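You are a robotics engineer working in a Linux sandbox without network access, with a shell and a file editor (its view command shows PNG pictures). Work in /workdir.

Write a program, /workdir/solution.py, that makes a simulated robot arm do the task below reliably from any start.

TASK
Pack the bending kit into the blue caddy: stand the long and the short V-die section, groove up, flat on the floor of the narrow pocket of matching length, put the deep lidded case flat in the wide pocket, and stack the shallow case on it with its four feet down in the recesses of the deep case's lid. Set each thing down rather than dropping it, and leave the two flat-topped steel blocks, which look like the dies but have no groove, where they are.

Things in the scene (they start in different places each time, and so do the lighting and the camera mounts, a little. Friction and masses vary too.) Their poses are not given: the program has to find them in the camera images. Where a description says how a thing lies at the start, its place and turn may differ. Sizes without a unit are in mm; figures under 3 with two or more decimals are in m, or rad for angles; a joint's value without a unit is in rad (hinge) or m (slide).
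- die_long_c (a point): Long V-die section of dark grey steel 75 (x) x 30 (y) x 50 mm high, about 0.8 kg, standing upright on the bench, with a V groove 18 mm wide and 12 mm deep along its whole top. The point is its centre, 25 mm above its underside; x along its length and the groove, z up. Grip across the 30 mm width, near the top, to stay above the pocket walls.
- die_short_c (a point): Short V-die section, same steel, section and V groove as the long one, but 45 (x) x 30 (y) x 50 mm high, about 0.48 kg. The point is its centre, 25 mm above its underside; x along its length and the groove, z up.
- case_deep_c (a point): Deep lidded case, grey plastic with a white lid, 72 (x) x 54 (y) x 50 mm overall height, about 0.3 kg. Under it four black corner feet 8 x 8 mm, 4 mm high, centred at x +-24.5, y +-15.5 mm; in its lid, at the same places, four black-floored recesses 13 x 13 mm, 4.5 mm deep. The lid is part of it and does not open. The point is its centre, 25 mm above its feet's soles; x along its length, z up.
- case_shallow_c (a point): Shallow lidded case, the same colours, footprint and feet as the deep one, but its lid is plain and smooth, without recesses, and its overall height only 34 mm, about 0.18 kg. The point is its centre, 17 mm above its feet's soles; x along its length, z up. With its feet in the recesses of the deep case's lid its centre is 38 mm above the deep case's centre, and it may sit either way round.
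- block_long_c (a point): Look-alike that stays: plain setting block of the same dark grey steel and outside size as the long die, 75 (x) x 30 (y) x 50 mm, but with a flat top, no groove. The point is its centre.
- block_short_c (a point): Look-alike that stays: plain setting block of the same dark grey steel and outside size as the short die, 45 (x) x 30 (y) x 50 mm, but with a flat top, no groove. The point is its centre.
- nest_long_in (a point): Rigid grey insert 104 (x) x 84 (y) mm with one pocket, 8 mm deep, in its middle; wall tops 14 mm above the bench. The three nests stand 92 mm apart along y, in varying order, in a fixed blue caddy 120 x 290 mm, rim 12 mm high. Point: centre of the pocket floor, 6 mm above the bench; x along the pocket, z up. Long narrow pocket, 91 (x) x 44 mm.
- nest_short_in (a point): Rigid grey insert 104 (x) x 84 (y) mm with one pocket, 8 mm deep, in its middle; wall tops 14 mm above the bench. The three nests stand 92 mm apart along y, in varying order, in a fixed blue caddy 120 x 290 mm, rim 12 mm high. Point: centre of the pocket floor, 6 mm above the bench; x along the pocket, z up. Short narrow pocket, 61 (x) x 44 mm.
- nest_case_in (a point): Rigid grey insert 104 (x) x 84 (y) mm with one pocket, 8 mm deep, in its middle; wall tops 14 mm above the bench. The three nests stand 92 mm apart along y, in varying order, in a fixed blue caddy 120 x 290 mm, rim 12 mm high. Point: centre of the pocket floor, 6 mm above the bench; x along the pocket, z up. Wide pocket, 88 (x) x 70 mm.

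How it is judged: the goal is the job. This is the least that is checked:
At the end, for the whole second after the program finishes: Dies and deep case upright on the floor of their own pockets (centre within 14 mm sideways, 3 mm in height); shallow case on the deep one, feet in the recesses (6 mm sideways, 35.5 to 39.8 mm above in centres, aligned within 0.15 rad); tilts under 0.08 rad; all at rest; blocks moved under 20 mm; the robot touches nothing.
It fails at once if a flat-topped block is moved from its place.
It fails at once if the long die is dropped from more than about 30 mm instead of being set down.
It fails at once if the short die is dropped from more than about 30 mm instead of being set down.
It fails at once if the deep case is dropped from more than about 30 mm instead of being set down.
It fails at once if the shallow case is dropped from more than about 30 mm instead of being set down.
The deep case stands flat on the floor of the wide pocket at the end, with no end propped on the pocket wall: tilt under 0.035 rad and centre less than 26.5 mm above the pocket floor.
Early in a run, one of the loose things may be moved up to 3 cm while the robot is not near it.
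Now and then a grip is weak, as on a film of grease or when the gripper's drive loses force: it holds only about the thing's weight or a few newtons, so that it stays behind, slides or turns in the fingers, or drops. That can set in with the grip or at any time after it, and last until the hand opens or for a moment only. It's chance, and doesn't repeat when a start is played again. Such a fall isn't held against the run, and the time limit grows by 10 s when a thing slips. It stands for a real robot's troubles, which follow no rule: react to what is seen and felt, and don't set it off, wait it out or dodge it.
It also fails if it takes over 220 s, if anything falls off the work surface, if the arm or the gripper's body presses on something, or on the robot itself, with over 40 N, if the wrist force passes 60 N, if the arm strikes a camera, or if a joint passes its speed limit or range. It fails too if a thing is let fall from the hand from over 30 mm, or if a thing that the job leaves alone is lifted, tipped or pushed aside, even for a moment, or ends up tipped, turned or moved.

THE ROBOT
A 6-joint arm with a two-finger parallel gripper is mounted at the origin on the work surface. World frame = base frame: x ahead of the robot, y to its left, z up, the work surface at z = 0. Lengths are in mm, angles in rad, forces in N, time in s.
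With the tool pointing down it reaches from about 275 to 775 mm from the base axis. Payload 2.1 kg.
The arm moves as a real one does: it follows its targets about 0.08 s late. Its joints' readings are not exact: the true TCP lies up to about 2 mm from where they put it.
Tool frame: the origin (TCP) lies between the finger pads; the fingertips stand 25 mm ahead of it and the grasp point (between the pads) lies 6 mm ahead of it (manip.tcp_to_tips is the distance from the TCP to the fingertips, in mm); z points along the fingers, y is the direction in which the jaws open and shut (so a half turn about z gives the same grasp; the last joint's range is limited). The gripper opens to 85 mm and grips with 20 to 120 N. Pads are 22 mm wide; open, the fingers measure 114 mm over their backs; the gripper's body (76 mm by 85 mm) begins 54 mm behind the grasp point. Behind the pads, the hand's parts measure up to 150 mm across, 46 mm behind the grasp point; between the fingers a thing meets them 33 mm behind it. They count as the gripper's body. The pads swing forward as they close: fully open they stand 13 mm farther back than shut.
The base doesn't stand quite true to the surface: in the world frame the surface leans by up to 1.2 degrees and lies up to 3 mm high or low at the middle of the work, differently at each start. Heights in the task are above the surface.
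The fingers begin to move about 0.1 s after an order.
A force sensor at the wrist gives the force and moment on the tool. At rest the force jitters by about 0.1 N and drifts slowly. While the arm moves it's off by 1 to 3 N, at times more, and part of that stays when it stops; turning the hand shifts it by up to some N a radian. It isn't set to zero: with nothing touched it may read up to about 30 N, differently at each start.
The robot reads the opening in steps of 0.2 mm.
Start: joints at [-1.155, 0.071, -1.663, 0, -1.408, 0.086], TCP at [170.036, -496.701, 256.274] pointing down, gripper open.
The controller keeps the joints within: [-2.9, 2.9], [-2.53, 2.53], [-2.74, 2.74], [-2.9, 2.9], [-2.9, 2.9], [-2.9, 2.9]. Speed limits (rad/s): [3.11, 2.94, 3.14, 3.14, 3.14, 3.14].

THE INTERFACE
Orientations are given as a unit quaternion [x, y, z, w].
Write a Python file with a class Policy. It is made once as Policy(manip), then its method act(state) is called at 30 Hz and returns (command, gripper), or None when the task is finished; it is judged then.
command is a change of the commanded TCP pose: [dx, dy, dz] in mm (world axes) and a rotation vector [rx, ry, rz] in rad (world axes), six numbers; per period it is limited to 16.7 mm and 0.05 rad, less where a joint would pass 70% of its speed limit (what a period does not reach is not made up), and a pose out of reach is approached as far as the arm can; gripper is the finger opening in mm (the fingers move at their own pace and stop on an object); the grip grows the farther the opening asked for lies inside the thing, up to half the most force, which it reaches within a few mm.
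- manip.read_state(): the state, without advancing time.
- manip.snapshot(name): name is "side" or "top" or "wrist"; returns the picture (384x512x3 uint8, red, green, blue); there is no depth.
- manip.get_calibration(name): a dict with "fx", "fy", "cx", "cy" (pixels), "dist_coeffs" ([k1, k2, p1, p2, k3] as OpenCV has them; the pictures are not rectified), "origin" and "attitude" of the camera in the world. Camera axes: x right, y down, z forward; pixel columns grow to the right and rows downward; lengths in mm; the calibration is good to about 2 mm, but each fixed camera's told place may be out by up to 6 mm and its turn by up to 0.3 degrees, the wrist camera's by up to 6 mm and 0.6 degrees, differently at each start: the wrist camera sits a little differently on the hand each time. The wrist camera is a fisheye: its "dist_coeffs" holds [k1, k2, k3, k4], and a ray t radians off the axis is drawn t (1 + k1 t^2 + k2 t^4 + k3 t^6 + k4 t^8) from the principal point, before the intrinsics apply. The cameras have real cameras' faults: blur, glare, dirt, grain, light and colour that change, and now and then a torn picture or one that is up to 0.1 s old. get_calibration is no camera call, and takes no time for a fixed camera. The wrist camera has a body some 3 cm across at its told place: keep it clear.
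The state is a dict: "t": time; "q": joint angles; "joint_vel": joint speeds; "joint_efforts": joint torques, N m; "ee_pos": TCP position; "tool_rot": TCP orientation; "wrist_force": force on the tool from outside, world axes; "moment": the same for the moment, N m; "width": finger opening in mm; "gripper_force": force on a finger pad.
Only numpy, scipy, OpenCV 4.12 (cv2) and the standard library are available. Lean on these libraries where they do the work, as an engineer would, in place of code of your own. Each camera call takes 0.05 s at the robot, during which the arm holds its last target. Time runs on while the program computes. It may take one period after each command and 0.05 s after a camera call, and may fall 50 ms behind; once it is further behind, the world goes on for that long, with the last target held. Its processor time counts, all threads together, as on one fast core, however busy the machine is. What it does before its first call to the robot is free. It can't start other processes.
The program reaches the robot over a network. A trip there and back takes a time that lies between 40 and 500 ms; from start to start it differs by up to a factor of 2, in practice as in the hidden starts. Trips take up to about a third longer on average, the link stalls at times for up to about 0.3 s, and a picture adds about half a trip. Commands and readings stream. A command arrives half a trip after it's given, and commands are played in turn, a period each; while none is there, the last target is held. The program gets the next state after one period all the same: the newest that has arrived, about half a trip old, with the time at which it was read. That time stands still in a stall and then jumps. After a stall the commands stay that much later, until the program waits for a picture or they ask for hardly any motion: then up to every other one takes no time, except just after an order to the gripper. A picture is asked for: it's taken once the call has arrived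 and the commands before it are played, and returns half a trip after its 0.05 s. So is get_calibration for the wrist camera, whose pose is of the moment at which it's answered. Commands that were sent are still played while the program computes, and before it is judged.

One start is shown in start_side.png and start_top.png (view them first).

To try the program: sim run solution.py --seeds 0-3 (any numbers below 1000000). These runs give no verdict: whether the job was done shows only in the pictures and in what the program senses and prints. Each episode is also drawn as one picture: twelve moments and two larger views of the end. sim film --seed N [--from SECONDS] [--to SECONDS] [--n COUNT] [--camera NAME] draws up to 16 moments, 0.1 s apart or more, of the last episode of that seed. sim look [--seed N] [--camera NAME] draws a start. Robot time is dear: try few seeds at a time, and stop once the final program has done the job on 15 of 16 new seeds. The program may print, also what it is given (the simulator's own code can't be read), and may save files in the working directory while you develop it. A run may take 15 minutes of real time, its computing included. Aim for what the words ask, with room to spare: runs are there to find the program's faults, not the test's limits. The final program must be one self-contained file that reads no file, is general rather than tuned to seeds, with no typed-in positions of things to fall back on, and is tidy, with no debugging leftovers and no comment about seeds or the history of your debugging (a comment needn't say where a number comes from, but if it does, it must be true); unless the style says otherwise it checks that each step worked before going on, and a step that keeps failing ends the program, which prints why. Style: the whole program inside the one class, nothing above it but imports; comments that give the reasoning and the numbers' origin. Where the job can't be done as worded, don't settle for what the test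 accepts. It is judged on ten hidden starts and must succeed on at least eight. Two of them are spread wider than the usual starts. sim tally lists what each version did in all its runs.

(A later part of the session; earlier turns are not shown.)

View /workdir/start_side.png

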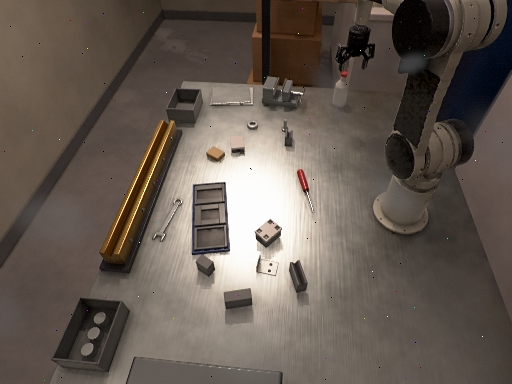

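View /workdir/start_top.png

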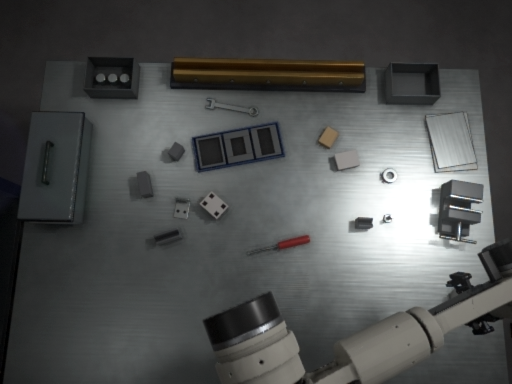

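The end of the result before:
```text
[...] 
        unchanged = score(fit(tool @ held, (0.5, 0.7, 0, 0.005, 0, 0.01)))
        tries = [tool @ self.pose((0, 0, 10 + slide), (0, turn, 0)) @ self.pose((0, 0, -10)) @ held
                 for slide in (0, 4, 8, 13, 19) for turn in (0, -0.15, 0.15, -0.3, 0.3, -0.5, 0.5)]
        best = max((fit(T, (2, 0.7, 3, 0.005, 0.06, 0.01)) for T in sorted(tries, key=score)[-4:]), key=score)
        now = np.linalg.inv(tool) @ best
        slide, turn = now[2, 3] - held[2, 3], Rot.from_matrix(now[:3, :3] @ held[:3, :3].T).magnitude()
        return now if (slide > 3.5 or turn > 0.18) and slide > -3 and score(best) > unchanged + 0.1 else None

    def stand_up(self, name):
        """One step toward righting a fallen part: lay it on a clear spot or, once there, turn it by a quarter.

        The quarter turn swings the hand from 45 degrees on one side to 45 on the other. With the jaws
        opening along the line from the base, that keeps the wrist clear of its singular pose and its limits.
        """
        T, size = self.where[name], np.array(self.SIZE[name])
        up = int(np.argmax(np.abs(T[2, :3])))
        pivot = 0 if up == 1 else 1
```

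```bash
cd /workdir && sed -n 1,420p solution.py
```

```bash
cd /workdir && sed -n 420,760p solution.py
```

```bash
cd /workdir && sed -n 760,1100p solution.py
```

```text
import itertools
from types import SimpleNamespace as Record

import cv2
import numpy as np
from scipy.optimize import least_squares
from scipy.spatial.transform import Rotation as Rot


class Policy:
    """Packs two V-dies and two lidded cases into the caddy, guided by the wrist camera.

    Grey steel on a grey bench is too faint and too small in the fixed cameras, so everything is found by
    fitting wire-frame models to the edges in wrist pictures. The caddy, seen from three sides, first
    calibrates the camera's mount and the lean of the bench. Each part is then looked at closely, gripped
    where stereo shows room for the hand, lowered until the wrist feels it land, and looked at again; what is
    not in place is picked once more, and what has fallen over is stood up first.

    Poses are 4 x 4 matrices in the bench frame (z = 0 on the real, leaning surface); lengths are in mm.
    The steps are generators that yield one command per control period.
    """

    # Sizes from the task.
    SIZE = {"long die": (75, 30, 50), "short die": (45, 30, 50), "deep case": (72, 54, 50),
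            "shallow case": (72, 54, 34), "long block": (75, 30, 50), "short block": (45, 30, 50),
            "caddy": (120, 290, 28)}  # the caddy's origin is on the bench, so this box ends at the 14 mm wall tops
    POCKET = {"long die": (91, 44), "short die": (61, 44), "deep case": (88, 70)}
    FLOOR, WALL, PITCH, STACKED = 6, 14, 92, 38

    # Dies first: beside the finished stack the hand's links would have little room.
    ORDER = ("long die", "short die", "deep case", "shallow case")
    # The ways a part can lie, as rotation vectors: upright, on its side, on its end, upside down.
    RESTS = ((0, 0, 0), (np.pi / 2, 0, 0), (0, np.pi / 2, 0), (np.pi, 0, 0))
    DOWN = np.diag([1.0, -1.0, -1.0, 1.0])  # tool z pointing down
    AREA = (250, 770, -570, 570)  # x and y limits of the search: the arm's reach in front of it
    # Least scores of a match. In practice, from close by, upright dies scored 0.6 or more and upright cases 0.7
    # or more. From afar parts scored from about 0.5 up; fallen ones hide their groove or lid and went down to 0.38.
    CHANCE, FALLEN, PLAUSIBLE, SURE_DIE, SURE_CASE = 0.3, 0.35, 0.42, 0.5, 0.6

    class Failed(Exception):
        """A step cannot be completed; the message says why."""

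    class Slipped(Exception):
        """The part is not in the hand as planned, so it has to be found and picked again."""

    def __init__(self, manip):
        cv2.setNumThreads(1)
        self.manip = manip
        self.models = {name: self.part_model(name) for name in self.SIZE if name != "caddy"}
        self.where = {}  # last known pose of each thing
        self.packed = set()
        self.lost = None  # the part, if any, that is not where it was last seen
        self.set_down_clear = False  # whether the hand has just let go at the caddy or at the clear spot
        self.opening = 85.0
        self.steps = self.job()

    def act(self, state):
        self.state = state
        try:
            command = next(self.steps, None)
        except self.Failed as reason:
            self.say(f"stopped: {reason}")
            return None
        return None if command is None else (command, self.opening)

    def say(self, text):
        print(f"{self.state['t']:5.1f} s  {text}")

    # ------------------------------------------------------------------ the job

    def job(self):
        self.start(self.manip.get_calibration("wrist"), self.manip.read_state())
        yield from self.survey_caddy()
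        yield from self.survey_parts()
        for name in self.ORDER:
            yield from self.pack(name)
        # A part that fell on the way may have knocked a die that was already packed.
        yield from self.move(self.hand(self.where["caddy"][:3, 3] + (-20, 0, 190), 0))
        view = yield from self.look()
        for name in self.ORDER[:2]:
            T = self.fit([view], self.models[name], self.where[name], (1, 1, 1, 0, 0, 0.02))
            if self.score([view], self.models[name], T) < self.PLAUSIBLE:
                yield from self.pack(name)
        self.say("the kit is packed")

    def survey_caddy(self):
        """Find the caddy from high up, then calibrate on it."""
        overviews = []
        for x, y in ((480, 0), (420, 120), (560, -120)):
            yield from self.move(self.hand((x, y, 330), 0))
            overviews.append((yield from self.look(6)))
            caddy = self.rough_caddy(overviews)
            # Opposite turns of the hand show the camera's sideways offset, two heights show its tilt.
            self.close_ups = []
            for dx, z, yaw in ((0, 190, np.pi / 2), (-30, 110, 0), (0, 190, -np.pi / 2)):
                yield from self.move(self.hand(caddy[:3, 3] + (dx, 0, z), yaw))
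                self.close_ups.append((yield from self.look()))
            if self.calibrate(caddy):
                return
        raise self.Failed("cannot find the caddy")

    def survey_parts(self):
        """Sweep the bench in two rows of overlapping pictures; if a part is missed, sweep wider."""
        for rows, columns in (((360, 560), (-330, -110, 110, 330)), ((330, 600), (-400, -200, 0, 200, 400))):
            views = []
            yield from self.rise(200)
            self.opening = 85.0
            for x, ys in zip(rows, (columns, columns[::-1])):
                for y in ys:
                    yield from self.move(self.hand((x, y, 270), 0))
                    views.append((yield from self.look(6)))
            self.sweep = views
            self.find_parts(views)
            missing = [name for name in self.ORDER if name not in self.where]
            if not missing:
                return
        raise self.Failed(f"cannot find the {missing[0]}")

    def pack(self, name):
        """Look at the part and take the next step with it, until it is seen to be in place."""
        for step in range(8):
            yield from self.find(name)
            if self.in_place(name):
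                self.packed.add(name)
                self.say(f"the {name} is in place")
                return
            if step == 7:
                break
            try:
                if self.where[name][2, 2] > 0.75:
                    yield from self.pick(name)
                    yield from self.place(name, self.goal(name))
                else:
                    yield from self.stand_up(name)
            except self.Slipped as event:
                self.say(f"the {name} {event}")
        raise self.Failed(f"the {name} is still not in place after seven tries")

    def goal(self, name):
        if name == "shallow case":
            deep = self.where["deep case"]
            return self.upright(deep, deep[2, 3] + self.STACKED)
        row = self.nests.index(name) - 1
        return self.where["caddy"] @ self.pose((0, self.PITCH * row, self.FLOOR + self.SIZE[name][2] / 2))

    def in_place(self, name):
        off = np.linalg.inv(self.goal(name)) @ self.where[name]
        if name == "shallow case":  # the feet's centres have 2.5 mm of play; 1 mm is added for measuring error
            corner = np.array([24.5, 15.5])
            room = corner + 3.5
        else:
            corner = np.array(self.SIZE[name][:2]) / 2
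            room = np.array(self.POCKET[name]) / 2 + 1
        inside = (np.abs(off[:2, 3]) + np.abs(off[:2, :2]) @ corner < room).all()
        # On the lid or on a wall a part stands 4 mm or more too high, or leans by 0.06 rad or more.
        return inside and -6 < off[2, 3] < 2.2 and off[2, 2] > np.cos(0.04)

    # ------------------------------------------------------------------ finding a part again

    def find(self, name):
        """Measure the part from close by, widening the search until it is seen."""
        lost, self.lost = self.lost == name, None
        if not lost and (yield from self.locate(name)):
            return
        centre = self.where[name][:2, 3]
        for spread, height in ((70, 200), (150, 270)):
            if (yield from self.seek(name, centre, spread, height)):
                base = {"deep case": self.where["deep case"]}
                if name == "shallow case" and not self.overlap(name, self.where[name], base):
                    yield from self.pack("deep case")  # the fall may have shifted what it is to stand on
                if (yield from self.locate(name)):
                    return
        self.packed.discard(name)
        yield from self.survey_parts()
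        if not (yield from self.locate(name)):
            raise self.Failed(f"cannot make out the {name} from close by")

    def locate(self, name):
        """Measure a part near where it was last seen; it may have been moved by a few cm since."""
        T = self.where[name]
        just_set_down, self.set_down_clear = self.set_down_clear, False
        if just_set_down:  # nothing tall is near, so look from low down, as before a grip
            along = T[:3, 0] if abs(T[2, 0]) < 0.7 else T[:3, 2]
            above = self.hand((*T[:2, 3], max(self.top(name, T) + 50, 100)),
                              self.handy_yaw(np.arctan2(along[1], along[0]), T[:3, 3]))
            # The groove of a die on its side only shows from well beside it.
            sides = (-95, 130) if "die" in name and abs(T[2, 1]) > 0.7 else (25,)
            stops = [above] + [above @ self.pose((-55, y, -60)) for y in sides]
            yield from self.rise(above[2, 3])
        else:  # a stereo pair from high up, its baseline askew to the square-set things along the bench's sides
            stops = [self.hand((T[0, 3] - 47 + 15 * s, T[1, 3] - 18 + 22 * s, 200), 0) for s in (-1, 1)]
            yield from self.rise(150)
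        self.opening = 85.0
        self.views = []
        for stop in stops:
            yield from self.move(stop)
            self.views.append((yield from self.look()))
        self.surroundings = np.empty((0, 3)) if just_set_down else self.relief(self.views, T[:2, 3])
        rest = T.copy()
        rest[:2, 3] = 0
        fallen = T[2, 2] < 0.75
        score, found = self.identify(self.views, name, T[:2, 3], 50, [rest], [T, self.half_turn(T)] if fallen else [T])
        if score < (self.FALLEN if fallen else self.SURE_DIE if "die" in name else self.SURE_CASE):
            return False
        self.where[name] = found
        return True

    def seek(self, name, centre, spread, height):
        """Look around `centre` for the part, lying any way up, on the bench or on the caddy."""
        yield from self.rise(150)
        self.opening = 85.0
        views = []
        for dx, dy in ((0.2, -1), (-1.2, 0), (0.2, 1)):
            spot = centre + spread * np.array([dx, dy]) - (20, 0)
            spot *= np.clip(np.linalg.norm(spot), 320, 720) / np.linalg.norm(spot)
            yield from self.move(self.hand((*spot, height), 0))
            views.append((yield from self.look()))
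        floors = [0]
        if cv2.pointPolygonTest(self.outline("caddy", self.where["caddy"]), tuple(centre), True) > -spread:
            floors += [self.FLOOR, self.WALL] + [self.FLOOR + 48] * (name == "shallow case")
        rests = [self.resting(name, self.pose(r=turn), floor) for turn in self.RESTS for floor in floors]
        score, found = self.identify(views, name, centre, spread + 30, rests, [])
        if score < self.PLAUSIBLE:
            return False
        self.where[name] = found
        return True

    # ------------------------------------------------------------------ handling

    def pick(self, name):
        """Choose a grip that there is room for, look once more from just above it, grip, and test the grip."""
        obstacles = self.obstacles(name)
        grasp, width, opening, depth = self.choose_grasp(name, obstacles)
        T = self.where[name]
        # The open hand may still be turning on its way here, so it stays above all within its reach of 95 mm.
        near = obstacles[np.linalg.norm(obstacles[:, :2] - T[:2, 3], axis=1) < 95, 2]
        tallest = np.sort(np.r_[near, np.zeros(40)])[-40]  # fewer points than that are stray matches
        yield from self.move(self.hand((*T[:2, 3], max(self.top(name, T) + 50, tallest + 30, 100)), self.yaw_of(grasp)))
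        views = self.views + [(yield from self.look())]
        tilt = 0.003 if np.abs(T[2, :3]).max() > 0.999 else 0.03
        self.where[name] = self.fit(views, self.models[name], T, (2, 2, 1.5, tilt, tilt, 0.03))
        if self.score(views[-1:], self.models[name], self.where[name]) < self.CHANCE:
            raise self.Slipped("is no longer where it was seen")
        grasp = self.where[name] @ np.linalg.inv(T) @ grasp
        yield from self.grip_at(name, grasp, width, opening, depth)
        # A first, low lift: from here a part that does not hold comes to no harm.
        yield from self.carry(self.move(self.raised(grasp, 12), 50))
        if (yield from self.check_grip()) or self.state["gripper_force"] < 20:  # a sound grip reads about 60 N
            yield from self.set_down(grasp, 12, 0)
            raise self.Slipped("was not held firmly and was put back")

    def obstacles(self, name):
        """Points on what stands around a part: those seen by stereo, and the tops of the other parts and blocks."""
        local = self.apply(np.linalg.inv(self.levelled(self.where[name])), self.surroundings)
        reach = np.where(np.abs(self.where[name][2, :3]) > 0.7, np.inf, np.array(self.SIZE[name]) / 2 + 7)
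        points = [self.surroundings[(np.abs(local) > reach).any(1) & (self.surroundings[:, 2] > 12)]]
        for other, T in self.others(name).items():
            if other != "caddy":  # five points a mm, about as many as stereo gives along a clear edge
                rim = self.outline(other, T)[:, 0]
                for a, b in zip(rim, np.roll(rim, 1, 0)):
                    line = np.linspace(a, b, int(5 * np.linalg.norm(b - a)) + 1)
                    points.append(np.c_[line, np.full(len(line), self.top(other, T))])
        return np.concatenate(points)

    def choose_grasp(self, name, obstacles):
        """Straight down across the narrow side, or else the least unusual grip that keeps the hand clear."""
        T, size = self.where[name], self.SIZE[name]
        up = int(np.argmax(np.abs(T[2, :3])))
        down = -T[:3, up] * np.sign(T[2, up])
        narrow, wide = sorted({0, 1, 2} - {up}, key=lambda k: size[k])
        options = []
        for axis, sign, play, lean in itertools.product((narrow, wide), (1, -1), (12, 7), (0, 0.35, -0.35)):
            # The fingertips stay 5 mm above the 8 mm pocket walls; leaning dips a corner of the 22 mm pads.
            depth = min(28, size[up] - 13 - 11 * abs(lean))
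            jaw, opening = sign * T[:3, axis], min(size[axis] + play, 85)
            approach = Rot.from_rotvec(lean * jaw).apply(down)
            grasp = self.grasp_pose(T[:3, 3] + down * (depth - size[up] / 2), approach, jaw, size[axis])
            yaw = self.yaw_of(grasp)
            if abs(yaw - np.arctan2(T[1, 3], T[0, 3])) < 2.6:  # the last joint's range is 2.9
                intrusion = self.intrusion(grasp, size[axis], opening, obstacles)
                turned = abs(self.handy_yaw(yaw, T[:3, 3]) - yaw) > 1
                unusual = 30 * (play < 12) + 60 * turned + 80 * (axis == wide) + 120 * (lean != 0)
                cost = np.clip(intrusion + 3, 0, 12).sum() / 3 + unusual  # points count from 3 mm outside the hand
                options.append((cost, intrusion, grasp, size[axis], opening, depth))
        _, intrusion, *best = min(options, key=lambda option: option[0])
        if (intrusion > 5).sum() > 100:  # stereo fattens edges by some mm
            raise self.Failed(f"there is no room for the hand beside the {name}")
        return best

    def grasp_pose(self, tips, approach, jaw, width):
        """The tool pose that has the fingertips at `tips` when they are `width` apart."""
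        T = self.pose(tips - approach * self.tip(width))
        T[:3, :3] = np.c_[np.cross(jaw, approach), jaw, approach]
        return T

    def intrusion(self, grasp, width, opening, points):
        """How deep each point lies in the space the hand sweeps on its way in (negative: how far outside)."""
        x, y, z = self.apply(np.linalg.inv(grasp), points).T
        tip, camera = self.tip(width), self.mount[:3, 3]
        # (centre x, centre y, half size x, half size y, front z), from the task's figures for the hand: fingers,
        # their upper joints, the links, the body and the camera.
        boxes = [(0, 0, 11, opening / 2 + 14.5, tip), (0, 0, 14, opening / 2 + 24, tip - 32), (0, 0, 20, 75, -40),
                 (0, 0, 38, 43, -48), (camera[0], camera[1], 20, 20, camera[2] + 20)]
        return np.max([np.min([hx - np.abs(x - cx), hy - np.abs(y - cy), z0 - z], 0) for cx, cy, hx, hy, z0 in boxes], 0)

    def grip_at(self, name, grasp, width, opening, depth):
        yield from self.fingers(opening)
        yield from self.move(grasp @ self.pose((0, 0, -max(depth + 12, self.commanded()[2, 3] - grasp[2, 3]))))
        yield from self.move(grasp, 120)
        yield from self.wait(6)
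        yield from self.fingers(width - 10)  # far enough inside the part for the full 60 N
        pose = np.linalg.inv(self.current()) @ self.where[name]
        self.grip = Record(name=name, pose=pose, width=self.state["width"], opening=opening, last=self.where[name])
        if abs(self.grip.width - width) > 7:  # across its body or its feet a case is up to 5 mm narrower
            yield from self.fingers(opening)
            yield from self.move(grasp @ self.pose((0, 0, -depth - 12)), 120)
            self.lost = name
            raise self.Slipped("was not gripped")

    def place(self, name, goal):
        """Carry the held part to `goal` and set it down there, whichever way round turns the hand least."""
        held = self.grip.pose
        goal = min((goal, self.half_turn(goal)), key=lambda G: abs(self.yaw_of(G @ np.linalg.inv(held))))
        target = goal @ np.linalg.inv(held)
        # The underside travels 14 mm above the packed dies; 26 mm is about the most that a part can slide
        # down without leaving the fingers.
        hover = 26
        lift = max(70 - self.bottom(name, goal), hover)
        yield from self.carry(self.rise(target[2, 3] + lift, 200))
        yield from self.carry(self.move(self.raised(target, lift), 300))
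        yield from self.carry(self.move(self.raised(target, hover), 150))
        unslid = target[2, 3]
        if (yield from self.check_grip()):
            self.say(f"the {name} has shifted in the fingers; allowing for it")
            target = goal @ np.linalg.inv(self.grip.pose)
        yield from self.set_down(target, 9, max(target[2, 3] - unslid, 0))
        self.set_down_clear = True

    def set_down(self, target, clear, extra):
        """Go to `clear` mm above `target`, creep down until the part lands, and let go.

        The arm gives about 14 N per mm (measured) and the readings are late, so the command may only lead the
        last height heard of by 2.4 mm, and by 1.2 mm where the landing is due. `extra` is how much farther
        to go in case the part is pushed back up in the fingers. Needs a fresh reading of the arm at rest.
        """
        free = self.state["wrist_force"][2]
        sag = self.commanded()[2, 3] - self.current()[2, 3]
        yield from self.carry(self.move(self.raised(target, clear), 60))
        z, lowest, landed = clear, -5 - extra, False
        while not landed and z > lowest:
            heard = self.current()[2, 3] + sag - target[2, 3]
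            z -= np.clip(z - heard + np.clip(z, 1.2, 2.4), 0.015, 0.35)
            yield from self.carry(self.step(self.raised(target, z)))
            if self.state["wrist_force"][2] - free > 5 or z <= lowest:
                yield from self.wait(3)  # the sensor is off by up to 3 N in motion: confirm at rest
                self.sync()
                landed = self.state["wrist_force"][2] - free > 4
        # Without a landing the grip is too weak to push; the look that follows shows where the part is.
        self.still_held()
        T = self.current() @ self.grip.pose
        self.where[self.grip.name] = T if landed else target @ self.grip.pose
        yield from self.move(self.raised(target, max(z, self.current()[2, 3] - target[2, 3] - 0.6)), 10)  # unload
        yield from self.fingers(self.grip.opening)

    def carry(self, motion):
        for command in motion:
            yield command
            self.still_held()

    def still_held(self):
        """The fingers close further once the part has left them."""
        grip, change = self.grip, self.state["width"] - self.grip.width
        if abs(change) < 1 and self.state["gripper_force"] > 0.5:
            grip.last = self.current() @ grip.pose
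        if change < -5.5:
            self.where[grip.name] = self.resting(grip.name, self.levelled(grip.last), 0)
            self.lost = grip.name
            raise self.Slipped("fell from the fingers")

    def check_grip(self):
        """Look at the held part; True if it has moved in the fingers (its new pose is then kept)."""
        view = yield from self.look()
        self.still_held()
        moved = self.slip_seen(view, self.grip.name, self.grip.pose)
        if moved is not None:
            self.grip.pose = moved
        return moved is not None

    def slip_seen(self, view, name, held):
        """The part's new pose in the hand, or None if the picture shows no clear change.

        This close the picture is blurred and half hidden, and less exact than the pose measured before the
        grip; that pose is kept unless a slide or a turn between the pads explains the edges clearly better.
        """
        model, tool = self.part_model(name, 13), np.linalg.inv(self.bench) @ view.tool
        view.free = self.hand_mask(view.width, self.bottom(name, held))

        def score(T):
            return self.score([view], model, T)

        def fit(T, sigma):
            return self.fit([view], model, T, sigma, tool[:3, :3])

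        unchanged = score(fit(tool @ held, (0.5, 0.7, 0, 0.005, 0, 0.01)))
        tries = [tool @ self.pose((0, 0, 10 + slide), (0, turn, 0)) @ self.pose((0, 0, -10)) @ held
                 for slide in (0, 4, 8, 13, 19) for turn in (0, -0.15, 0.15, -0.3, 0.3, -0.5, 0.5)]
        best = max((fit(T, (2, 0.7, 3, 0.005, 0.06, 0.01)) for T in sorted(tries, key=score)[-4:]), key=score)
        now = np.linalg.inv(tool) @ best
        slide, turn = now[2, 3] - held[2, 3], Rot.from_matrix(now[:3, :3] @ held[:3, :3].T).magnitude()
        return now if (slide > 3.5 or turn > 0.18) and slide > -3 and score(best) > unchanged + 0.1 else None

    def stand_up(self, name):
        """One step toward righting a fallen part: lay it on a clear spot or, once there, turn it by a quarter.

        The quarter turn swings the hand from 45 degrees on one side to 45 on the other. With the jaws
        opening along the line from the base, that keeps the wrist clear of its singular pose and its limits.
        """
        T, size = self.where[name], np.array(self.SIZE[name])
        up = int(np.argmax(np.abs(T[2, :3])))
        pivot = 0 if up == 1 else 1
```

```text
        pivot = 0 if up == 1 else 1
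        spot = self.clear_spot(name)
        outward = np.r_[spot, 0] / np.linalg.norm(spot)
        if np.linalg.norm(T[:2, 3] - spot) > 25 or abs(T[:3, pivot] @ outward) < 0.95:
            self.say(f"the {name} has fallen over; taking it to a clear spot")
            yield from self.pick(name)
            level = self.pose((*spot, 0))
            level[:3, :3] = Rot.align_vectors([(0, 0, np.sign(T[2, up])), outward], np.eye(3)[[up, pivot]])[0].as_matrix()
            yield from self.place(name, self.resting(name, level, 0))
            return
        self.say(f"turning the {name} by a quarter")
        rising = 2 if up != 2 else 0  # the part's axis that is to come out on top
        side, vertical = T[:3, rising], T[:3, up] * np.sign(T[2, up])
        # The fingers go in diagonally over the edge between the present top and the next one, as far as
        # leaves the pads' corners 5 mm above the bench (11 mm x sin 45 + 5 = 13) before and after the turn.
        approach = -(side + vertical) / np.sqrt(2)
        depth = min(38, (size[[up, rising]].min() - 13) * np.sqrt(2))
        edge = T[:3, 3] + side * size[rising] / 2 + vertical * size[up] / 2
        grasp = self.grasp_pose(edge + approach * depth, approach, np.cross(side, vertical), size[pivot])
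        if grasp[2, 0] < 0:  # the camera, on the tool's +x side, starts on top
            grasp = grasp @ self.pose(r=(0, 0, np.pi))
        yield from self.move(self.raised(grasp, 110))
        yield from self.move(self.raised(grasp @ self.pose((0, 0, -depth - 12)), 10))
        yield from self.grip_at(name, grasp, size[pivot], min(size[pivot] + 12, 85), depth)
        turned = self.levelled(self.nudge(T, np.r_[0, 0, 0, np.cross(side, vertical) * np.pi / 2]))
        target = self.resting(name, turned, 0) @ np.linalg.inv(self.grip.pose)
        yield from self.carry(self.move(self.raised(grasp, 35), 80))
        yield from self.carry(self.move(self.raised(target, 35)))
        yield from self.carry(self.wait(10))
        self.sync()
        yield from self.set_down(target, 9, 0)
        yield from self.move(self.commanded() @ self.pose((0, 0, -depth - 15)), 120)
        self.set_down_clear = True

    def clear_spot(self, name):
        """The plainest stretch of bench, with room for the leaning hand on both sides."""
        cell = 5
        grid = np.dstack([*np.meshgrid(np.arange(*self.AREA[:2], cell), np.arange(*self.AREA[2:], cell))]).astype(float)
        busy, count = np.zeros(grid.shape[:2]), np.zeros(grid.shape[:2])
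        for view in self.sweep:
            px = self.project(self.apply(np.linalg.inv(self.camera(view)), np.dstack([grid, 0 * grid[..., 0]])))
            smooth = cv2.GaussianBlur(view.grey, (0, 0), 2.5)
            contrast = np.abs(cv2.Laplacian(np.log(smooth + 10), -1, ksize=5))
            free = self.sample(cv2.erode(view.free, np.ones((15, 15), np.uint8)), px, cv2.INTER_NEAREST) > 0
            busy += free * np.minimum(self.sample(contrast, px) / 0.3, 1) ** 2
            count += free
        busy = np.where(count > 0, busy / np.maximum(count, 1), 0.3)
        for n, T in self.others(name).items():
            corners = (self.outline(n, T) - (self.AREA[0], self.AREA[2])) / cell
            cv2.fillConvexPoly(busy, corners.round().astype(np.int32), 1.0 if n == "caddy" else 3.0)
        # The part itself needs about 110 mm square; the hand and its camera reach some 170 mm to each side.
        radial, across = np.meshgrid(np.arange(-75, 76, 5), np.arange(-170, 171, 5))
        weight = np.where((np.abs(radial) < 55) & (np.abs(across) < 55), 1, 0.05)
        spots = [r * np.exp(1j * a) for r in range(380, 661, 20) for a in np.arcsin(np.arange(-320, 321, 20) / r) if abs(a) < 0.7]

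        def cost(spot):
            at = spot + (radial + 1j * across) * spot / abs(spot)
            px = np.dstack([at.real - self.AREA[0], at.imag - self.AREA[2]]) / cell
            return (weight * (1 - self.sample((1 - busy).astype(np.float32), px))).sum()

        best = min(spots, key=cost)
        return np.array([best.real, best.imag])

    # ------------------------------------------------------------------ motion

    def start(self, cal, state):
        self.K = np.array([[cal["fx"], 0, cal["cx"]], [0, cal["fy"], cal["cy"]], [0, 0, 1]])
        self.D = np.array(cal["dist_coeffs"], float)[:4]
        self.target = self.tool_pose(state)  # the commanded pose, in the base frame
        camera = self.pose(cal["origin"], Rot.from_quat(cal["attitude"]).as_rotvec())
        self.told_mount = np.linalg.inv(self.target) @ camera
        self.set_calibration(np.zeros(9))

    def commanded(self):
        return np.linalg.inv(self.bench) @ self.target

    def current(self):
        return np.linalg.inv(self.bench) @ self.tool_pose(self.state)

    def step(self, T):
        T = self.bench @ T
        turn = Rot.from_matrix(T[:3, :3] @ self.target[:3, :3].T).as_rotvec()
        shift = T[:3, 3] - self.target[:3, 3]
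        self.target = T
        yield np.r_[shift, turn]

    def move(self, goal, speed=400):
        """A straight move that starts and ends smoothly.

        Yaw is interpolated apart from the lean, so the hand never turns through the last joint's dead range.
        400 mm/s and 1.3 rad/s keep within the limits per period (16.7 mm, 0.05 rad).
        """
        def coordinates(T):
            lean = self.pose(r=(0, 0, -self.yaw_of(T))) @ T @ self.DOWN
            return np.r_[T[:3, 3], Rot.from_matrix(lean[:3, :3]).as_rotvec(), self.yaw_of(T)]

        a, b = coordinates(self.commanded()), coordinates(goal)
        length, angle = np.linalg.norm((b - a)[:3]), np.linalg.norm((b - a)[3:])
        # The cubic 3u^2 - 2u^3 peaks at 1.5 times the mean speed; its accelerations are held to 1.2 m/s^2, 5 rad/s^2.
        seconds = max(1.5 * length / speed, 1.5 * angle / 1.3, np.sqrt(6 * length / 1200), np.sqrt(6 * angle / 5))
        for u in np.linspace(0, 1, int(np.ceil(30 * seconds)) + 2)[1:]:
            c = a + (b - a) * u * u * (3 - 2 * u)
            yield from self.step(self.pose(c[:3], (0, 0, c[6])) @ self.pose(r=c[3:6]) @ self.DOWN)

    def rise(self, z, speed=400):
        if z > self.commanded()[2, 3] + 1:
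            yield from self.move(self.raised(self.commanded(), z - self.commanded()[2, 3]), speed)

    def wait(self, periods):
        for _ in range(periods):
            yield np.zeros(6)

    def sync(self):
        """Get a fresh state: this call is only answered when all commands before it have been played."""
        self.manip.get_calibration("wrist")
        self.state = self.manip.read_state()

    def fingers(self, opening):
        """Order an opening and wait until the fingers have reached it or have stopped on something."""
        self.opening = float(opening)
        yield from self.wait(8)
        self.sync()
        history = []
        for _ in range(60):
            now, width = self.state["t"], self.state["width"]
            earlier = [w for t, w in history if t < now - 0.12]
            if abs(width - opening) < 1.5 or (earlier and abs(earlier[-1] - width) < 0.3):
                return
            history.append((now, width))
            yield from self.wait(1)

    def look(self, settle=10):
        """A wrist picture, taken once the arm has stood long enough for a 0.1 s old one to be the same."""
        yield from self.wait(settle)
        rgb = self.manip.snapshot("wrist")
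        self.state = self.manip.read_state()
        view = self.make_view(rgb, self.state)
        # What the controller cuts from a command is never made up, so take over the pose really reached.
        miss = np.linalg.inv(self.target) @ view.tool
        astray = np.linalg.norm(miss[:3, 3]) > 4 or Rot.from_matrix(miss[:3, :3]).magnitude() > 0.02
        if astray and np.abs(self.state["joint_vel"]).max() < 0.02:
            self.target = view.tool
        return view

    # ------------------------------------------------------------------ geometry

    @staticmethod
    def pose(p=(0, 0, 0), r=(0, 0, 0)):
        T = np.eye(4)
        T[:3, :3] = cv2.Rodrigues(np.array(r, float))[0]
        T[:3, 3] = p
        return T

    @staticmethod
    def apply(T, pts):
        return pts @ T[:3, :3].T + T[:3, 3]

    @staticmethod
    def yaw_of(T):
        return np.arctan2(T[1, 0], T[0, 0])

    @staticmethod
    def handy_yaw(yaw, place):
        """Of two yaws half a turn apart, the one that suits both the last joint here and the way to the caddy."""
        middle = 0.5 * np.arctan2(place[1], place[0])
        return middle + (yaw - middle + np.pi / 2) % np.pi - np.pi / 2

    @staticmethod
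    def hull(pts):
        return cv2.convexHull(pts[:, :2].astype(np.float32))

    def hand(self, p, yaw):
        return self.pose(p, (0, 0, yaw)) @ self.DOWN

    def raised(self, T, dz):
        return self.pose((0, 0, dz)) @ T

    def upright(self, T, z):
        return self.pose((*T[:2, 3], z), (0, 0, self.yaw_of(T)))

    def nudge(self, T, d):
        """T shifted by d[:3] and turned about its own centre by d[3:], both in bench axes."""
        out = self.pose(T[:3, 3] + d[:3], d[3:])
        out[:3, :3] = out[:3, :3] @ T[:3, :3]
        return out

    def half_turn(self, T):
        return self.nudge(T, np.array([0, 0, 0, 0, 0, np.pi]))

    def levelled(self, T):
        """T turned the short way until it lies flat on one of its faces."""
        up = T[:3, np.argmax(np.abs(T[2, :3]))]
        return self.nudge(T, np.r_[0, 0, 0, Rot.align_vectors([(0, 0, 1)], [up * np.sign(up[2])])[0].as_rotvec()])

    def top(self, name, T):
        return T[2, 3] + np.abs(T[2, :3]) @ self.SIZE[name] / 2

    def bottom(self, name, T):
        return 2 * T[2, 3] - self.top(name, T)

    def resting(self, name, T, floor):
        return self.raised(T, floor - self.bottom(name, T))

    def corners(self, name):
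        return np.array(list(itertools.product((-0.5, 0.5), repeat=3))) * self.SIZE[name]

    def outline(self, name, T):
        return self.hull(self.apply(T, self.corners(name)))

    def others(self, name):
        return {n: T for n, T in self.where.items() if n != name}

    def overlap(self, name, T, things):
        mine = self.outline(name, T)
        return any(cv2.intersectConvexConvex(mine, self.outline(n, U))[0] > 100 for n, U in things.items())

    def tip(self, width):
        """How far the fingertips stand ahead of the TCP: they swing back by 13 mm, mostly near full opening."""
        return self.manip.tcp_to_tips - 13 * (width / 85) ** 2.5

    def tool_pose(self, state):
        return self.pose(state["ee_pos"], Rot.from_quat(state["tool_rot"]).as_rotvec())

    def frames(self, calib):
        """Camera in the tool and bench in the base, for: the mount's shift (3) and turn (3), bench height, lean (2)."""
        middle = self.pose((500, 0, 0))  # halfway along the arm's reach
        bench = middle @ self.pose((0, 0, calib[6]), (calib[7], calib[8], 0)) @ np.linalg.inv(middle)
        return self.told_mount @ self.pose(calib[:3], calib[3:6]), bench

    def set_calibration(self, calib):
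        self.calib = calib
        self.mount, self.bench = self.frames(calib)

    def camera(self, view):
        return np.linalg.inv(self.bench) @ view.tool @ self.mount

    def project(self, pts):
        flat = pts.reshape(-1, 3)
        rays = flat[:, :2] / np.maximum(flat[:, 2:], 1.0)
        return cv2.fisheye.distortPoints(rays[None], self.K, self.D).reshape(pts.shape[:-1] + (2,))

    # ------------------------------------------------------------------ wire-frame models
    # An edge is (start, end, the normals of its two faces, step, group, kind). Step is +1 or -1 if its left side
    # is known to be the brighter or the darker one. A match must show every group; the kind says when it is visible.

    @staticmethod
    def rim(cx, cy, lx, ly, z, step, group):
        """The four edges of a level rectangle, with the inside on their left."""
        corners = [(cx + a * lx / 2, cy + b * ly / 2, z) for a, b in ((1, -1), (1, 1), (-1, 1), (-1, -1))]
        return [(corners[i - 1], corners[i], (0, 0, 1), (0, 0, 1), step, group, "rim") for i in range(4)]

    @staticmethod
    def prism(x, section, kinds):
        """The edges of a bar from -x to x with the (y, z) polygon `section`; `kinds` goes by an edge's height."""
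        edges, normals = [], []
        for (y0, z0), (y1, z1) in zip(section, section[1:] + section[:1]):
            normals.append(np.array([0, z1 - z0, y0 - y1]) / np.hypot(y1 - y0, z1 - z0))
            kind = kinds.get((z0 + z1) / 2, "ridge")
            normal = (0, 0, 1) if 0 in (y0, y1) else normals[-1]  # a groove's flank is only seen from the top's side
            for s, group in ((1, "front"), (-1, "back")):
                edges.append(((s * x, y0, z0), (s * x, y1, z1), normal, (s, 0, 0), 0, group, kind))
        for i, (y, z) in enumerate(section):
            group = "mark" if abs(y) < 10 else "left" if y > 0 else "right"
            faces = [(0, 0, 1)] * 2 if abs(y) == 9 else [normals[i - 1], normals[i]]
            edges.append(((-x, y, z), (x, y, z), *faces, 0, group, kinds.get(z, "ridge")))
        return edges

    def part_model(self, name, piece=26):
        """A die's groove and the deep case's recesses form the group "mark", which their look-alikes lack."""
        x, y, z = np.array(self.SIZE[name]) / 2
        if "case" in name:  # measured in pictures: a lid 8.5 mm thick over a body set in by 2 mm
            seam = z - 8.5
            edges = self.prism(x, [(-y, seam), (y, seam), (y, z), (-y, z)], {z: "lid", seam: "seam"})
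            # The body hides most of the lid's underside, so the seam counts as an edge of the lid's sides only.
            edges = [(a, b, *[n2 if n1[2] < 0 else n1] * 2, *more) if more[-1] == "seam" else (a, b, n1, n2, *more)
                     for a, b, n1, n2, *more in edges]
            body = self.prism(x - 2, [(2 - y, 4 - z), (y - 2, 4 - z), (y - 2, seam - 3), (2 - y, seam - 3)], {})
            edges += [e for e in body if min(e[0][2], e[1][2]) < seam - 4]
        else:
            groove = [(9, z), (0, z - 12), (-9, z)] if "die" in name else []
            edges = self.prism(x, [(-y, -z), (y, -z), (y, z), *groove, (-y, z)], {z - 12: "valley"})
        if name == "deep case":
            for a, b in itertools.product((-24.5, 24.5), (-15.5, 15.5)):
                edges += self.rim(a, b, 13, 13, z, -1, "mark")
        return self.cut_up(edges, piece)

    def caddy_model(self, nests):
        """The wall tops of the three nests, which are brighter than the gaps and the pockets."""
        edges = []
        for row, name in enumerate(nests, -1):
            edges += self.rim(0, self.PITCH * row, 104, 84, self.WALL, 1, "nest")
            edges += self.rim(0, self.PITCH * row, *self.POCKET[name], self.WALL, -1, name)
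        return self.cut_up(edges, 45)

    @staticmethod
    def cut_up(edges, longest):
        """Cut the edges into pieces short enough to look straight through the fisheye."""
        rows = []
        for a, b, *rest in edges:
            cuts = np.linspace(a, b, int(np.ceil(np.linalg.norm(np.subtract(b, a)) / longest)) + 1)
            rows += [(p, q, *rest) for p, q in zip(cuts, cuts[1:])]
        a, b, n1, n2, step, group, kind = (np.array(column) for column in zip(*rows))
        return Record(a=a, b=b, n1=n1, n2=n2, step=step, group=group, kind=kind, mid=(a + b) / 2)

    # ------------------------------------------------------------------ fitting models to pictures

    def make_view(self, rgb, state):
        grey = cv2.cvtColor(rgb, cv2.COLOR_RGB2GRAY)
        median = cv2.medianBlur(grey, 3)
        grey = np.where(cv2.absdiff(grey, median) > 25, median, grey).astype(np.float32)  # stuck pixels
        return Record(grey=cv2.GaussianBlur(grey, (0, 0), 0.6), tool=self.tool_pose(state),
                      width=state["width"], free=self.hand_mask(state["width"]))

    def hand_mask(self, width, level=np.inf):
        """The pixels not hidden by the hand, counting only its parts behind tool z = `level`.

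        The hand is a few boxes (palm; pad, finger, outer and inner link), sized to its outline in the pictures.
        """
        w, tip = width / 2, self.tip(width)
        boxes = [((-9, 9), (-43, 43), (-70, -48))]
        for s in (-1, 1):
            boxes += [((-11, 11), (s * w, s * (w + 8)), (tip - 38, tip)),
                      ((-8, 8), (s * (w + 6), s * (w + 14)), (tip - 45, tip - 15)),
                      ((-13, 13), (s * (w + 2), s * (w + 32)), (tip - 75, tip - 42)),
                      ((-15, 15), (s * min(w, 15), s * (w + 10)), (tip - 75, tip - 48))]
        free = np.full((384, 512), 255, np.uint8)
        for box in boxes:
            corners = np.minimum(list(itertools.product(*box)), (np.inf, np.inf, level))
            px = self.project(self.apply(np.linalg.inv(self.mount), corners))
            cv2.fillConvexPoly(free, cv2.convexHull(px.round().astype(np.int32)), 0)
        free = cv2.erode(free, cv2.getStructuringElement(cv2.MORPH_ELLIPSE, (9, 9)))
        free[:3] = free[-3:] = free[:, :3] = free[:, -3:] = 0
        return free

    @staticmethod
    def sample(image, px, how=cv2.INTER_LINEAR):
        flat = px.reshape(px.shape[0], -1, 2).astype(np.float32)
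        return cv2.remap(image, flat, None, how).reshape(px.shape[:-1])

    def measure(self, view, model, T, reach):
        """Find each visible piece of edge within `reach` pixels of where the pose T puts it."""
```

```text
        """Find each visible piece of edge within `reach` pixels of where the pose T puts it."""
        to_cam = np.linalg.inv(self.camera(view)) @ T
        if to_cam[2, 3] < 0.5 * np.linalg.norm(to_cam[:3, 3]):
            return None
        sight = np.linalg.inv(to_cam)[:3, 3] - model.mid
        sight /= np.linalg.norm(sight, axis=1, keepdims=True)
        less, more = np.sort([(sight * model.n1).sum(1), (sight * model.n2).sum(1)], axis=0)
        # Where a lid's white side is seen at a glancing angle, its faint top edge would be mistaken for the
        # strong seam right beside it, so only the seam is used there.
        rules = {"ridge": more > 0.12, "valley": less > 0.12, "rim": more > 0.5, "seam": more > 0.02,
                 "lid": (more > 0.12) & ((less < 0.02) | (less > 0.35))}
        visible = np.select([model.kind == kind for kind in rules], list(rules.values()), False)
        along = np.linspace(0.1, 0.9, 11)[None, :, None]
        px = self.project(self.apply(to_cam, model.a[:, None] + along * (model.b - model.a)[:, None]))
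        span = px[:, -1] - px[:, 0]
        size = np.linalg.norm(span, axis=1)
        used = np.flatnonzero(visible & (size > 4) & (self.sample(view.free, px, cv2.INTER_NEAREST).min(1) > 0))
        if len(used) < 3:
            return None
        px, size, step = px[used], size[used], model.step[used, None]
        normal = np.c_[span[used, 1], -span[used, 0]] / size[:, None]

        # Brightness slope across each piece, averaged along it: that lifts faint edges out of the grain.
        unit = np.clip(250 / to_cam[2, 3], 1, 2)  # near things are out of focus, so use coarser pixels for them
        offsets = np.arange(-reach - 4, reach + 4.1, 0.5)
        strip = self.sample(view.grey, px[:, :, None] + unit * offsets[:, None] * normal[:, None, None])
        slope, offsets = strip[..., 2:] - strip[..., :-2], offsets[1:-1]
        mean = slope.mean(1)
        height = np.where(step == 0, np.abs(mean), np.maximum(step * mean, 0))

        # Take the strongest peak near the prediction, placed between samples by a parabola.
        peak = np.zeros(height.shape, bool)
        peak[:, 1:-1] = (height[:, 1:-1] > height[:, :-2]) & (height[:, 1:-1] >= height[:, 2:])
        merit = peak * (np.abs(offsets) <= reach) * np.sqrt(height) * np.exp(-(offsets / reach) ** 2)
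        found, k = merit.max(1) > 0, merit.argmax(1).clip(1, len(offsets) - 2)
        left, best, right = (height[np.arange(len(used)), k + j] for j in (-1, 0, 1))
        shift = np.where(found, offsets[k] + 0.25 * (right - left) / np.maximum(2 * best - left - right, 1e-6), 0)

        # Clarity (0 to 1) is the peak against the grain along the piece and the bench's streaks beside it.
        grain, streaks = np.sqrt(slope.var(1).mean(1)) + 0.6, 0.7 * np.median(np.abs(mean), axis=1)
        clarity = found * best ** 2 / (best ** 2 + grain ** 2 + streaks ** 2)
        return Record(view=view, group=model.group[used], points=model.mid[used], normal=normal / unit, size=size,
                      shift=shift, clarity=clarity, target=(px[:, 5] * normal).sum(1) / unit + shift,
                      weight=clarity * np.sqrt(np.minimum(size, 25) / 25))

    def measure_all(self, views, model, T, reach):
        return [m for m in (self.measure(view, model, T, reach) for view in views) if m is not None]

    @staticmethod
    def joined(seen, *fields):
        return (np.concatenate([getattr(m, field) for m in seen]) for field in fields)

    @staticmethod
    def soften(error, scale):
        """Cauchy loss for the pixel errors alone (the priors stay quadratic), in units of 0.4 px of noise."""
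        return np.sign(error) * scale * np.sqrt(np.log1p((error / scale) ** 2)) / 0.4

    def fit(self, views, model, T, sigma, axes=np.eye(3), reaches=(4, 2.5, 1.5)):
        """Fit a pose to the edges seen; sigma is how far it may shift and turn along `axes` (0: not at all)."""
        basis = (np.kron(np.eye(2), axes) * sigma)[:, np.array(sigma) > 0]
        x = np.zeros(basis.shape[1])
        for reach in reaches:
            seen = self.measure_all(views, model, self.nudge(T, basis @ x), reach)
            if not seen:
                break
            to_cam = np.repeat([np.linalg.inv(self.camera(m.view)) for m in seen], [len(m.size) for m in seen], 0)
            points, normal, target, weight = self.joined(seen, "points", "normal", "target", "weight")

            def residual(x):
                pts = self.apply(self.nudge(T, basis @ x), points)
                px = self.project(np.einsum("nij,nj->ni", to_cam[:, :3, :3], pts) + to_cam[:, :3, 3])
                return np.r_[weight * self.soften((px * normal).sum(1) - target, reach / 3), x]

            x = least_squares(residual, x, max_nfev=5, ftol=1e-2).x
        return self.nudge(T, basis @ x)

    def score(self, views, model, T):
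        """Geometric mean, over the groups of edges, of the share of their visible length that is confirmed."""
        seen = self.measure_all(views, model, T, 2)
        if not seen:
            return 0.0
        group, size, clarity, shift = self.joined(seen, "group", "size", "clarity", "shift")
        confirmed = size * clarity * np.exp(-0.5 * shift ** 2)
        # 8 px at the chance level are added to each group, so that is what a hidden group counts as.
        shares = [(confirmed[group == g].sum() + self.CHANCE * 8) / (size[group == g].sum() + 8)
                  for g in np.unique(model.group)]
        return np.exp(np.log(shares).mean())

    def adjust(self, sightings, poses, scale):
        """Bundle adjustment of the camera mount, the bench plane and the places of the things standing on it."""
        names, seen = list(poses), [m for _, m in sightings]
        views = {id(m.view): m.view for m in seen}
        counts = [len(m.size) for m in seen]
        thing = np.repeat([names.index(name) for name, _ in sightings], counts)
        shot = np.repeat([list(views).index(id(m.view)) for m in seen], counts)
        points, normal, target, weight = self.joined(seen, "points", "normal", "target", "weight")
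        # Spreads of about 0.6 times the task's bounds: 6 mm, 0.6 degrees, 3 mm, 1.2 degrees.
        sigma = np.array([3.5] * 3 + [0.006] * 3 + [2, 0.012, 0.012])
        tools = np.linalg.inv([view.tool for view in views.values()])
        level = [self.upright(poses[name], 0 if name == "caddy" else self.SIZE[name][2] / 2) for name in names]
        n = 9 + 3 * len(names)

        def placed(x):
            return [self.nudge(T, np.array([d[0], d[1], 0, 0, 0, d[2] / 50])) for T, d in zip(level, x[9:n].reshape(-1, 3))]

        def residual(x):
            mount, bench = self.frames(x[:9] * sigma)
            T = ((np.linalg.inv(mount) @ tools @ bench)[:, None] @ np.array(placed(x))[None])[shot, thing]
            slack = 0.3 * x[n:].reshape(-1, 3)[shot]  # each picture's own error from the inexact joint readings
            px = self.project(np.einsum("nij,nj->ni", T[:, :3, :3], points) + T[:, :3, 3] + slack)
            return np.r_[weight * self.soften((px * normal).sum(1) - target, scale), x[:9], 0.01 * x[9:n], x[n:]]

        x = np.r_[self.calib / sigma, np.zeros(3 * (len(names) + len(views)))]
        x = least_squares(residual, x, max_nfev=8, ftol=1e-3).x
        self.set_calibration(x[:9] * sigma)
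        return dict(zip(names, placed(x)))

    # ------------------------------------------------------------------ searching pictures

    def edge_map(self, views, z, box, cell):
        """The edge directions of all views, laid over each other on the level z; edges at that height coincide.

        Directions are kept as doubled angles, so it does not matter which side of an edge is brighter.
        """
        xs, ys = np.arange(box[0], box[1], cell), np.arange(box[2], box[3], cell)
        # Only every third cell is projected; in between the mapping is smooth enough to interpolate.
        coarse = np.meshgrid(*(c[0] + cell * np.arange(-2, len(c) + 5, 3.0) for c in (xs, ys)))
        grid = np.dstack([*coarse, np.full(coarse[0].shape, z)])
        field, count = np.zeros((len(ys), len(xs), 2), np.float32), np.zeros((len(ys), len(xs)), np.float32)
        for view in views:
            camera = self.camera(view)
            px = self.project(self.apply(np.linalg.inv(camera), grid)).astype(np.float32)
            px = cv2.resize(px, None, fx=3, fy=3)[3:3 + len(ys), 3:3 + len(xs)]
            free = cv2.erode(self.sample(view.free, px, cv2.INTER_NEAREST), np.ones((3, 3), np.uint8)) > 0
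            pixels_per_cell = cell * self.K[0, 0] / (camera[2, 3] - z)
            flat = self.sample(cv2.GaussianBlur(view.grey, (0, 0), 0.45 * pixels_per_cell), px)
            gx, gy = cv2.Sobel(flat, -1, 1, 0) / 8, cv2.Sobel(flat, -1, 0, 1) / 8
            power = gx * gx + gy * gy
            scale = free / (power + 0.5 * cv2.blur(power, (7, 7)) + 0.5)  # faint and strong edges count alike
            field += np.dstack([(gx * gx - gy * gy) * scale, 2 * gx * gy * scale])
            count += free
        return Record(field=field / (count[..., None] + 0.7), xs=xs, ys=ys, cell=cell)

    def candidates(self, edges, model, rest, yaws):
        """(match, pose), best first, where the top edges of the model lying as `rest` match the edge map."""
        a, b = self.apply(rest, model.a), self.apply(rest, model.b)
        lean = np.sort(np.abs(rest[2, :3]))[1]  # a leaning top face spans that share of up to 80 mm in height
        on_top = np.maximum(a[:, 2], b[:, 2]) > np.r_[a, b][:, 2].max() - 2.5 - 80 * lean
        on_top &= (np.abs(a[:, 2] - b[:, 2]) < 13) & (np.linalg.norm((b - a)[:, :2], axis=1) > 4)
        a, b = a[on_top, :2] @ (1, 1j), b[on_top, :2] @ (1, 1j)
        pts = (a[:, None] + np.linspace(0.02, 0.98, 25) * (b - a)[:, None]).ravel()
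        run = np.repeat(b - a, 25)
        # Lengthwise and crosswise edges get half the weight each, so that the bench's streaks cancel out.
        lengthwise = np.cos(2 * np.angle(run / run[np.abs(run).argmax()])) > 0
        share = np.abs(run) / np.where(lengthwise, np.abs(run[lengthwise]).sum(), np.abs(run[~lengthwise]).sum()) / 2
        half = int(np.abs(pts).max() / edges.cell) + 2
        field = cv2.copyMakeBorder(edges.field, *[half] * 4, cv2.BORDER_CONSTANT)
        matches = []
        for yaw in yaws:
            at = (pts * np.exp(1j * yaw) / edges.cell).round() + half * (1 + 1j)
            vote = -share * np.exp(2j * (np.angle(run) + yaw))
            template = np.zeros((2 * half + 1, 2 * half + 1, 2), np.float32)
            np.add.at(template, (at.imag.astype(int), at.real.astype(int)), np.c_[vote.real, vote.imag])
            matches.append(cv2.matchTemplate(field, template, cv2.TM_CCORR))
        best, which = np.max(matches, 0), np.argmax(matches, 0)
        rows, cols = np.nonzero(best == cv2.dilate(best, np.ones((9, 9), np.uint8)))
        order = np.argsort(-best[rows, cols])[:200]
        return [(best[r, c], self.pose((edges.xs[c], edges.ys[r], 0), (0, 0, yaws[which[r, c]])) @ rest)
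                for r, c in zip(rows[order], cols[order])]

    def search(self, views, name, box, rest, count, taken):
        """(score, pose) for the `count` likeliest places in `box` that the things in `taken` leave free."""
        model = self.models[name]
        edges = self.edge_map(views, self.top(name, rest), box, 2)
        sideways = abs(rest[2, 2]) < 0.9  # only then does half a turn make a difference
        rough = self.candidates(edges, model, rest, np.arange(0, np.pi * (1 + sideways), np.pi / 36))
        rough = list(itertools.islice((T for _, T in rough if not self.overlap(name, T, taken)), count))
        if sideways:
            rough += [self.half_turn(T) for T in rough]
        return [self.refine(views, model, T) for T in rough]

    def refine(self, views, model, T):
        T = self.fit(views, model, T, (4, 4, 1.5, 0, 0, 0.1), reaches=(4, 2))
        return self.score(views, model, T), T

    def polish(self, views, model, match):
        """A middling fit may have caught on a neighbouring parallel edge: retry it from around there."""
        score, T = match
        if not 0.3 < score < 0.58:
            return match
        starts = [self.nudge(T, s * np.r_[shift, 0, 0, turn]) for s in (-1, 1)
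                  for shift, turn in (((3, 0, 0), 0), ((0, 3, 0), 0), ((0, 0, 0), 0.09))]
        return max([match] + [self.refine(views, model, start) for start in starts], key=lambda c: c[0])

    def identify(self, views, name, centre, radius, rests, guesses):
        """The best (score, pose) of a part within `radius` of `centre`."""
        model, (x, y), radius = self.models[name], centre, radius + 40
        box = (x - radius, x + radius, y - radius, y + radius)
        landmarks = [(self.where[n], m) for n in ("caddy", "deep case") if n != name
                     for m in self.measure_all(views, self.models[n], self.where[n], 2)]

        def belief(T):
            return self.score(views, model, T) * self.solidity(name, T, landmarks)

        found = [self.refine(views, model, T) for T in guesses]
        for rest in rests:
            # A place is taken by whatever reaches well above the part's underside.
            taken = {n: T for n, T in self.others(name).items() if self.top(n, T) > self.bottom(name, rest) + 11}
            found += self.search(views, name, box, rest, 3, taken)
        results = [(0.0, None)]
        for match in sorted(found, key=lambda c: -belief(c[1]))[:1 if guesses else 4]:
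            T = self.polish(views, model, match)[1]
            flat = self.fit(views, model, self.levelled(T), (3, 3, 1.5, 0.003, 0.003, 0.05))
            results.append((belief(flat), flat))
            # A lean (a part propped on something) is only believed if it explains the edges clearly better.
            leans = [(0, 0)] if results[-1][0] > 0.6 else [(0, 0), (0.2, 0), (-0.2, 0), (0, 0.2), (0, -0.2)]
            for lean in leans:
                tilted = self.fit(views, model, self.nudge(T, np.r_[0, 0, 0, lean, 0]), (4, 4, 4, 0.15, 0.15, 0.05))
                results.append((belief(tilted) - 0.07, tilted))
        return max(results, key=lambda c: c[0])

    def solidity(self, name, T, landmarks):
        """1 if a part at T hides the known edges behind it, as a real one would; less if they show through.

        This keeps the caddy's many edges, or the deep case's lid, from passing for the part looked for.
        """
        corners = self.apply(T, self.corners(name) * 0.88)
        through, behind = 0.0, 40.0  # the 40 px keep one stray piece from deciding
        for U, m in landmarks:
            to_cam, pts = np.linalg.inv(self.camera(m.view)), self.apply(U, m.points)
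            shape = self.hull(self.project(self.apply(to_cam, corners)))
            hidden = [cv2.pointPolygonTest(shape, tuple(px), False) > 0 for px in self.project(self.apply(to_cam, pts))]
            hidden = np.array(hidden) & (pts[:, 2] < self.top(name, T) + 3)
            through += (m.size * m.clarity * np.exp(-0.5 * m.shift ** 2))[hidden].sum()
            behind += m.size[hidden].sum()
        return 1 - max(through / behind - 0.25, 0)

    def relief(self, pair, centre):
        """Points on the edges of whatever stands around `centre`, by stereo from two pictures at one height.

        Projected onto the bench with the rows along the baseline, the two pictures form a rectified pair.
        """
        first, second = (self.camera(view)[:3, 3] for view in pair)
        baseline = np.linalg.norm((second - first)[:2])
        along = np.r_[(second - first)[:2], 0] / baseline
        u, v = np.meshgrid(np.arange(-280, 220), np.arange(-220, 220))
        grid = np.r_[centre, 0] + u[..., None] * along + v[..., None] * np.cross((0, 0, 1), along)
        flats, free = [], []
        for view in pair:
            px = self.project(self.apply(np.linalg.inv(self.camera(view)), grid))
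            flat = np.log(self.sample(view.grey, px) + 10)
            flats.append(np.clip(128 + 400 * (flat - cv2.GaussianBlur(flat, (0, 0), 6)), 0, 255).astype(np.uint8))
            free.append(self.sample(cv2.erode(view.free, np.ones((13, 13), np.uint8)), px, cv2.INTER_NEAREST) > 0)
        matcher = cv2.StereoSGBM_create(-4, 64, 9, P1=600, P2=2400, disp12MaxDiff=1, preFilterCap=31, uniquenessRatio=20,
                                        speckleWindowSize=150, speckleRange=1, mode=cv2.STEREO_SGBM_MODE_HH4)
        disparity = matcher.compute(*flats) / 16
        slope = np.abs(cv2.Sobel(flats[0], cv2.CV_32F, 1, 0)) / 8
        rows, cols = np.nonzero((disparity > 1) & (slope > 6) & free[0])
        d = disparity[rows, cols]
        matched = free[1][rows, (cols - d).astype(int).clip(0)]
        rows, cols, d = rows[matched], cols[matched], d[matched]
        return grid[rows, cols] + (first - grid[rows, cols]) * (d / (d + baseline))[:, None]

    def rough_caddy(self, views):
        edges = self.edge_map(views, self.WALL, (300, 760, -350, 350), 4)
        yaws = np.arange(-np.pi / 2, np.pi / 2, 0.05)
        matches = [self.candidates(edges, self.caddy_model(nests), np.eye(4), yaws)[0]
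                   for nests in itertools.permutations(self.POCKET)]
        return max(matches, key=lambda c: c[0])[1]

    def calibrate(self, caddy):
        """From the close-ups: the order of the nests, the caddy's pose, the camera mount and the bench plane."""
        views, (x, y) = self.close_ups, caddy[:2, 3]
        # The mount's error shifts each view differently, so the caddy is first fitted in each on its own.
        maps = [self.edge_map([view], self.WALL, (x - 60, x + 60, y - 160, y + 160), 2) for view in views]
        yaws = self.yaw_of(caddy) + np.arange(-0.06, 0.07, 0.03)
        options = []
        for nests in itertools.permutations(self.POCKET):
            model = self.caddy_model(nests)
            poses = [self.fit([view], model, self.candidates(edges, model, np.eye(4), yaws)[0][1],
                              (5, 5, 6, 0.02, 0.02, 0.03), reaches=(6, 4, 2)) for view, edges in zip(views, maps)]
            options.append((sum(self.score([view], model, T) for view, T in zip(views, poses)), nests, model, poses))
        _, self.nests, model, poses = max(options, key=lambda option: option[0])
        seen = [("caddy", m) for view, T in zip(views, poses) for m in self.measure_all([view], model, T, 2)]
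        for scale in (3, 0.7):
            if seen:
                caddy = self.adjust(seen, {"caddy": caddy}, scale)["caddy"]
                seen = [("caddy", m) for m in self.measure_all(views, model, caddy, 2)]
        if self.score(views, model, caddy) < 0.78:  # about 0.93 in practice; with two nests swapped up to 0.74
            self.set_calibration(np.zeros(9))
            return False
        self.models["caddy"], self.where["caddy"] = model, caddy
        return True

    def find_parts(self, views):
        """Find all that is not packed yet. Dies and blocks compete for the same places, the best match first."""
        known = {name: self.where[name] for name in ("caddy", *self.packed)}
        if not self.packed:  # the sweep's long baseline pins down the camera's turn
            for reach in (4, 2):
                seen = self.measure_all(views + self.close_ups, self.models["caddy"], known["caddy"], reach)
                known = self.adjust([("caddy", m) for m in seen], known, reach / 3)
        for group in (["deep case"], ["shallow case"], ["long die", "long block", "short die", "short block"]):
            found = []
            for name in (n for n in group if n not in known):
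                matches = self.search(views, name, self.AREA, self.resting(name, np.eye(4), 0), 8, known)
                matches.sort(key=lambda c: -c[0])
                if "block" not in name:
                    matches[:2] = [self.polish(views, self.models[name], match) for match in matches[:2]]
                # A die has all of a block's outline and a long bar most of a short one's: favour the fuller model.
                bonus = 0.05 * ("die" in name) + 0.05 * ("long" in name)
                found += [(score + bonus, name, T) for score, T in matches if score > self.PLAUSIBLE]
            for _, name, T in sorted(found, key=lambda c: -c[0]):
                if name not in known and not self.overlap(name, T, known):
                    known[name] = T
        if not self.packed:  # parts all over the bench pin down its lean
            seen = [(name, m) for name, T in known.items() for m in self.measure_all(views, self.models[name], T, 2)]
            seen += [("caddy", m) for m in self.measure_all(self.close_ups, self.models["caddy"], known["caddy"], 2)]
            known = self.adjust(seen, known, 0.7)
        self.where = known
```

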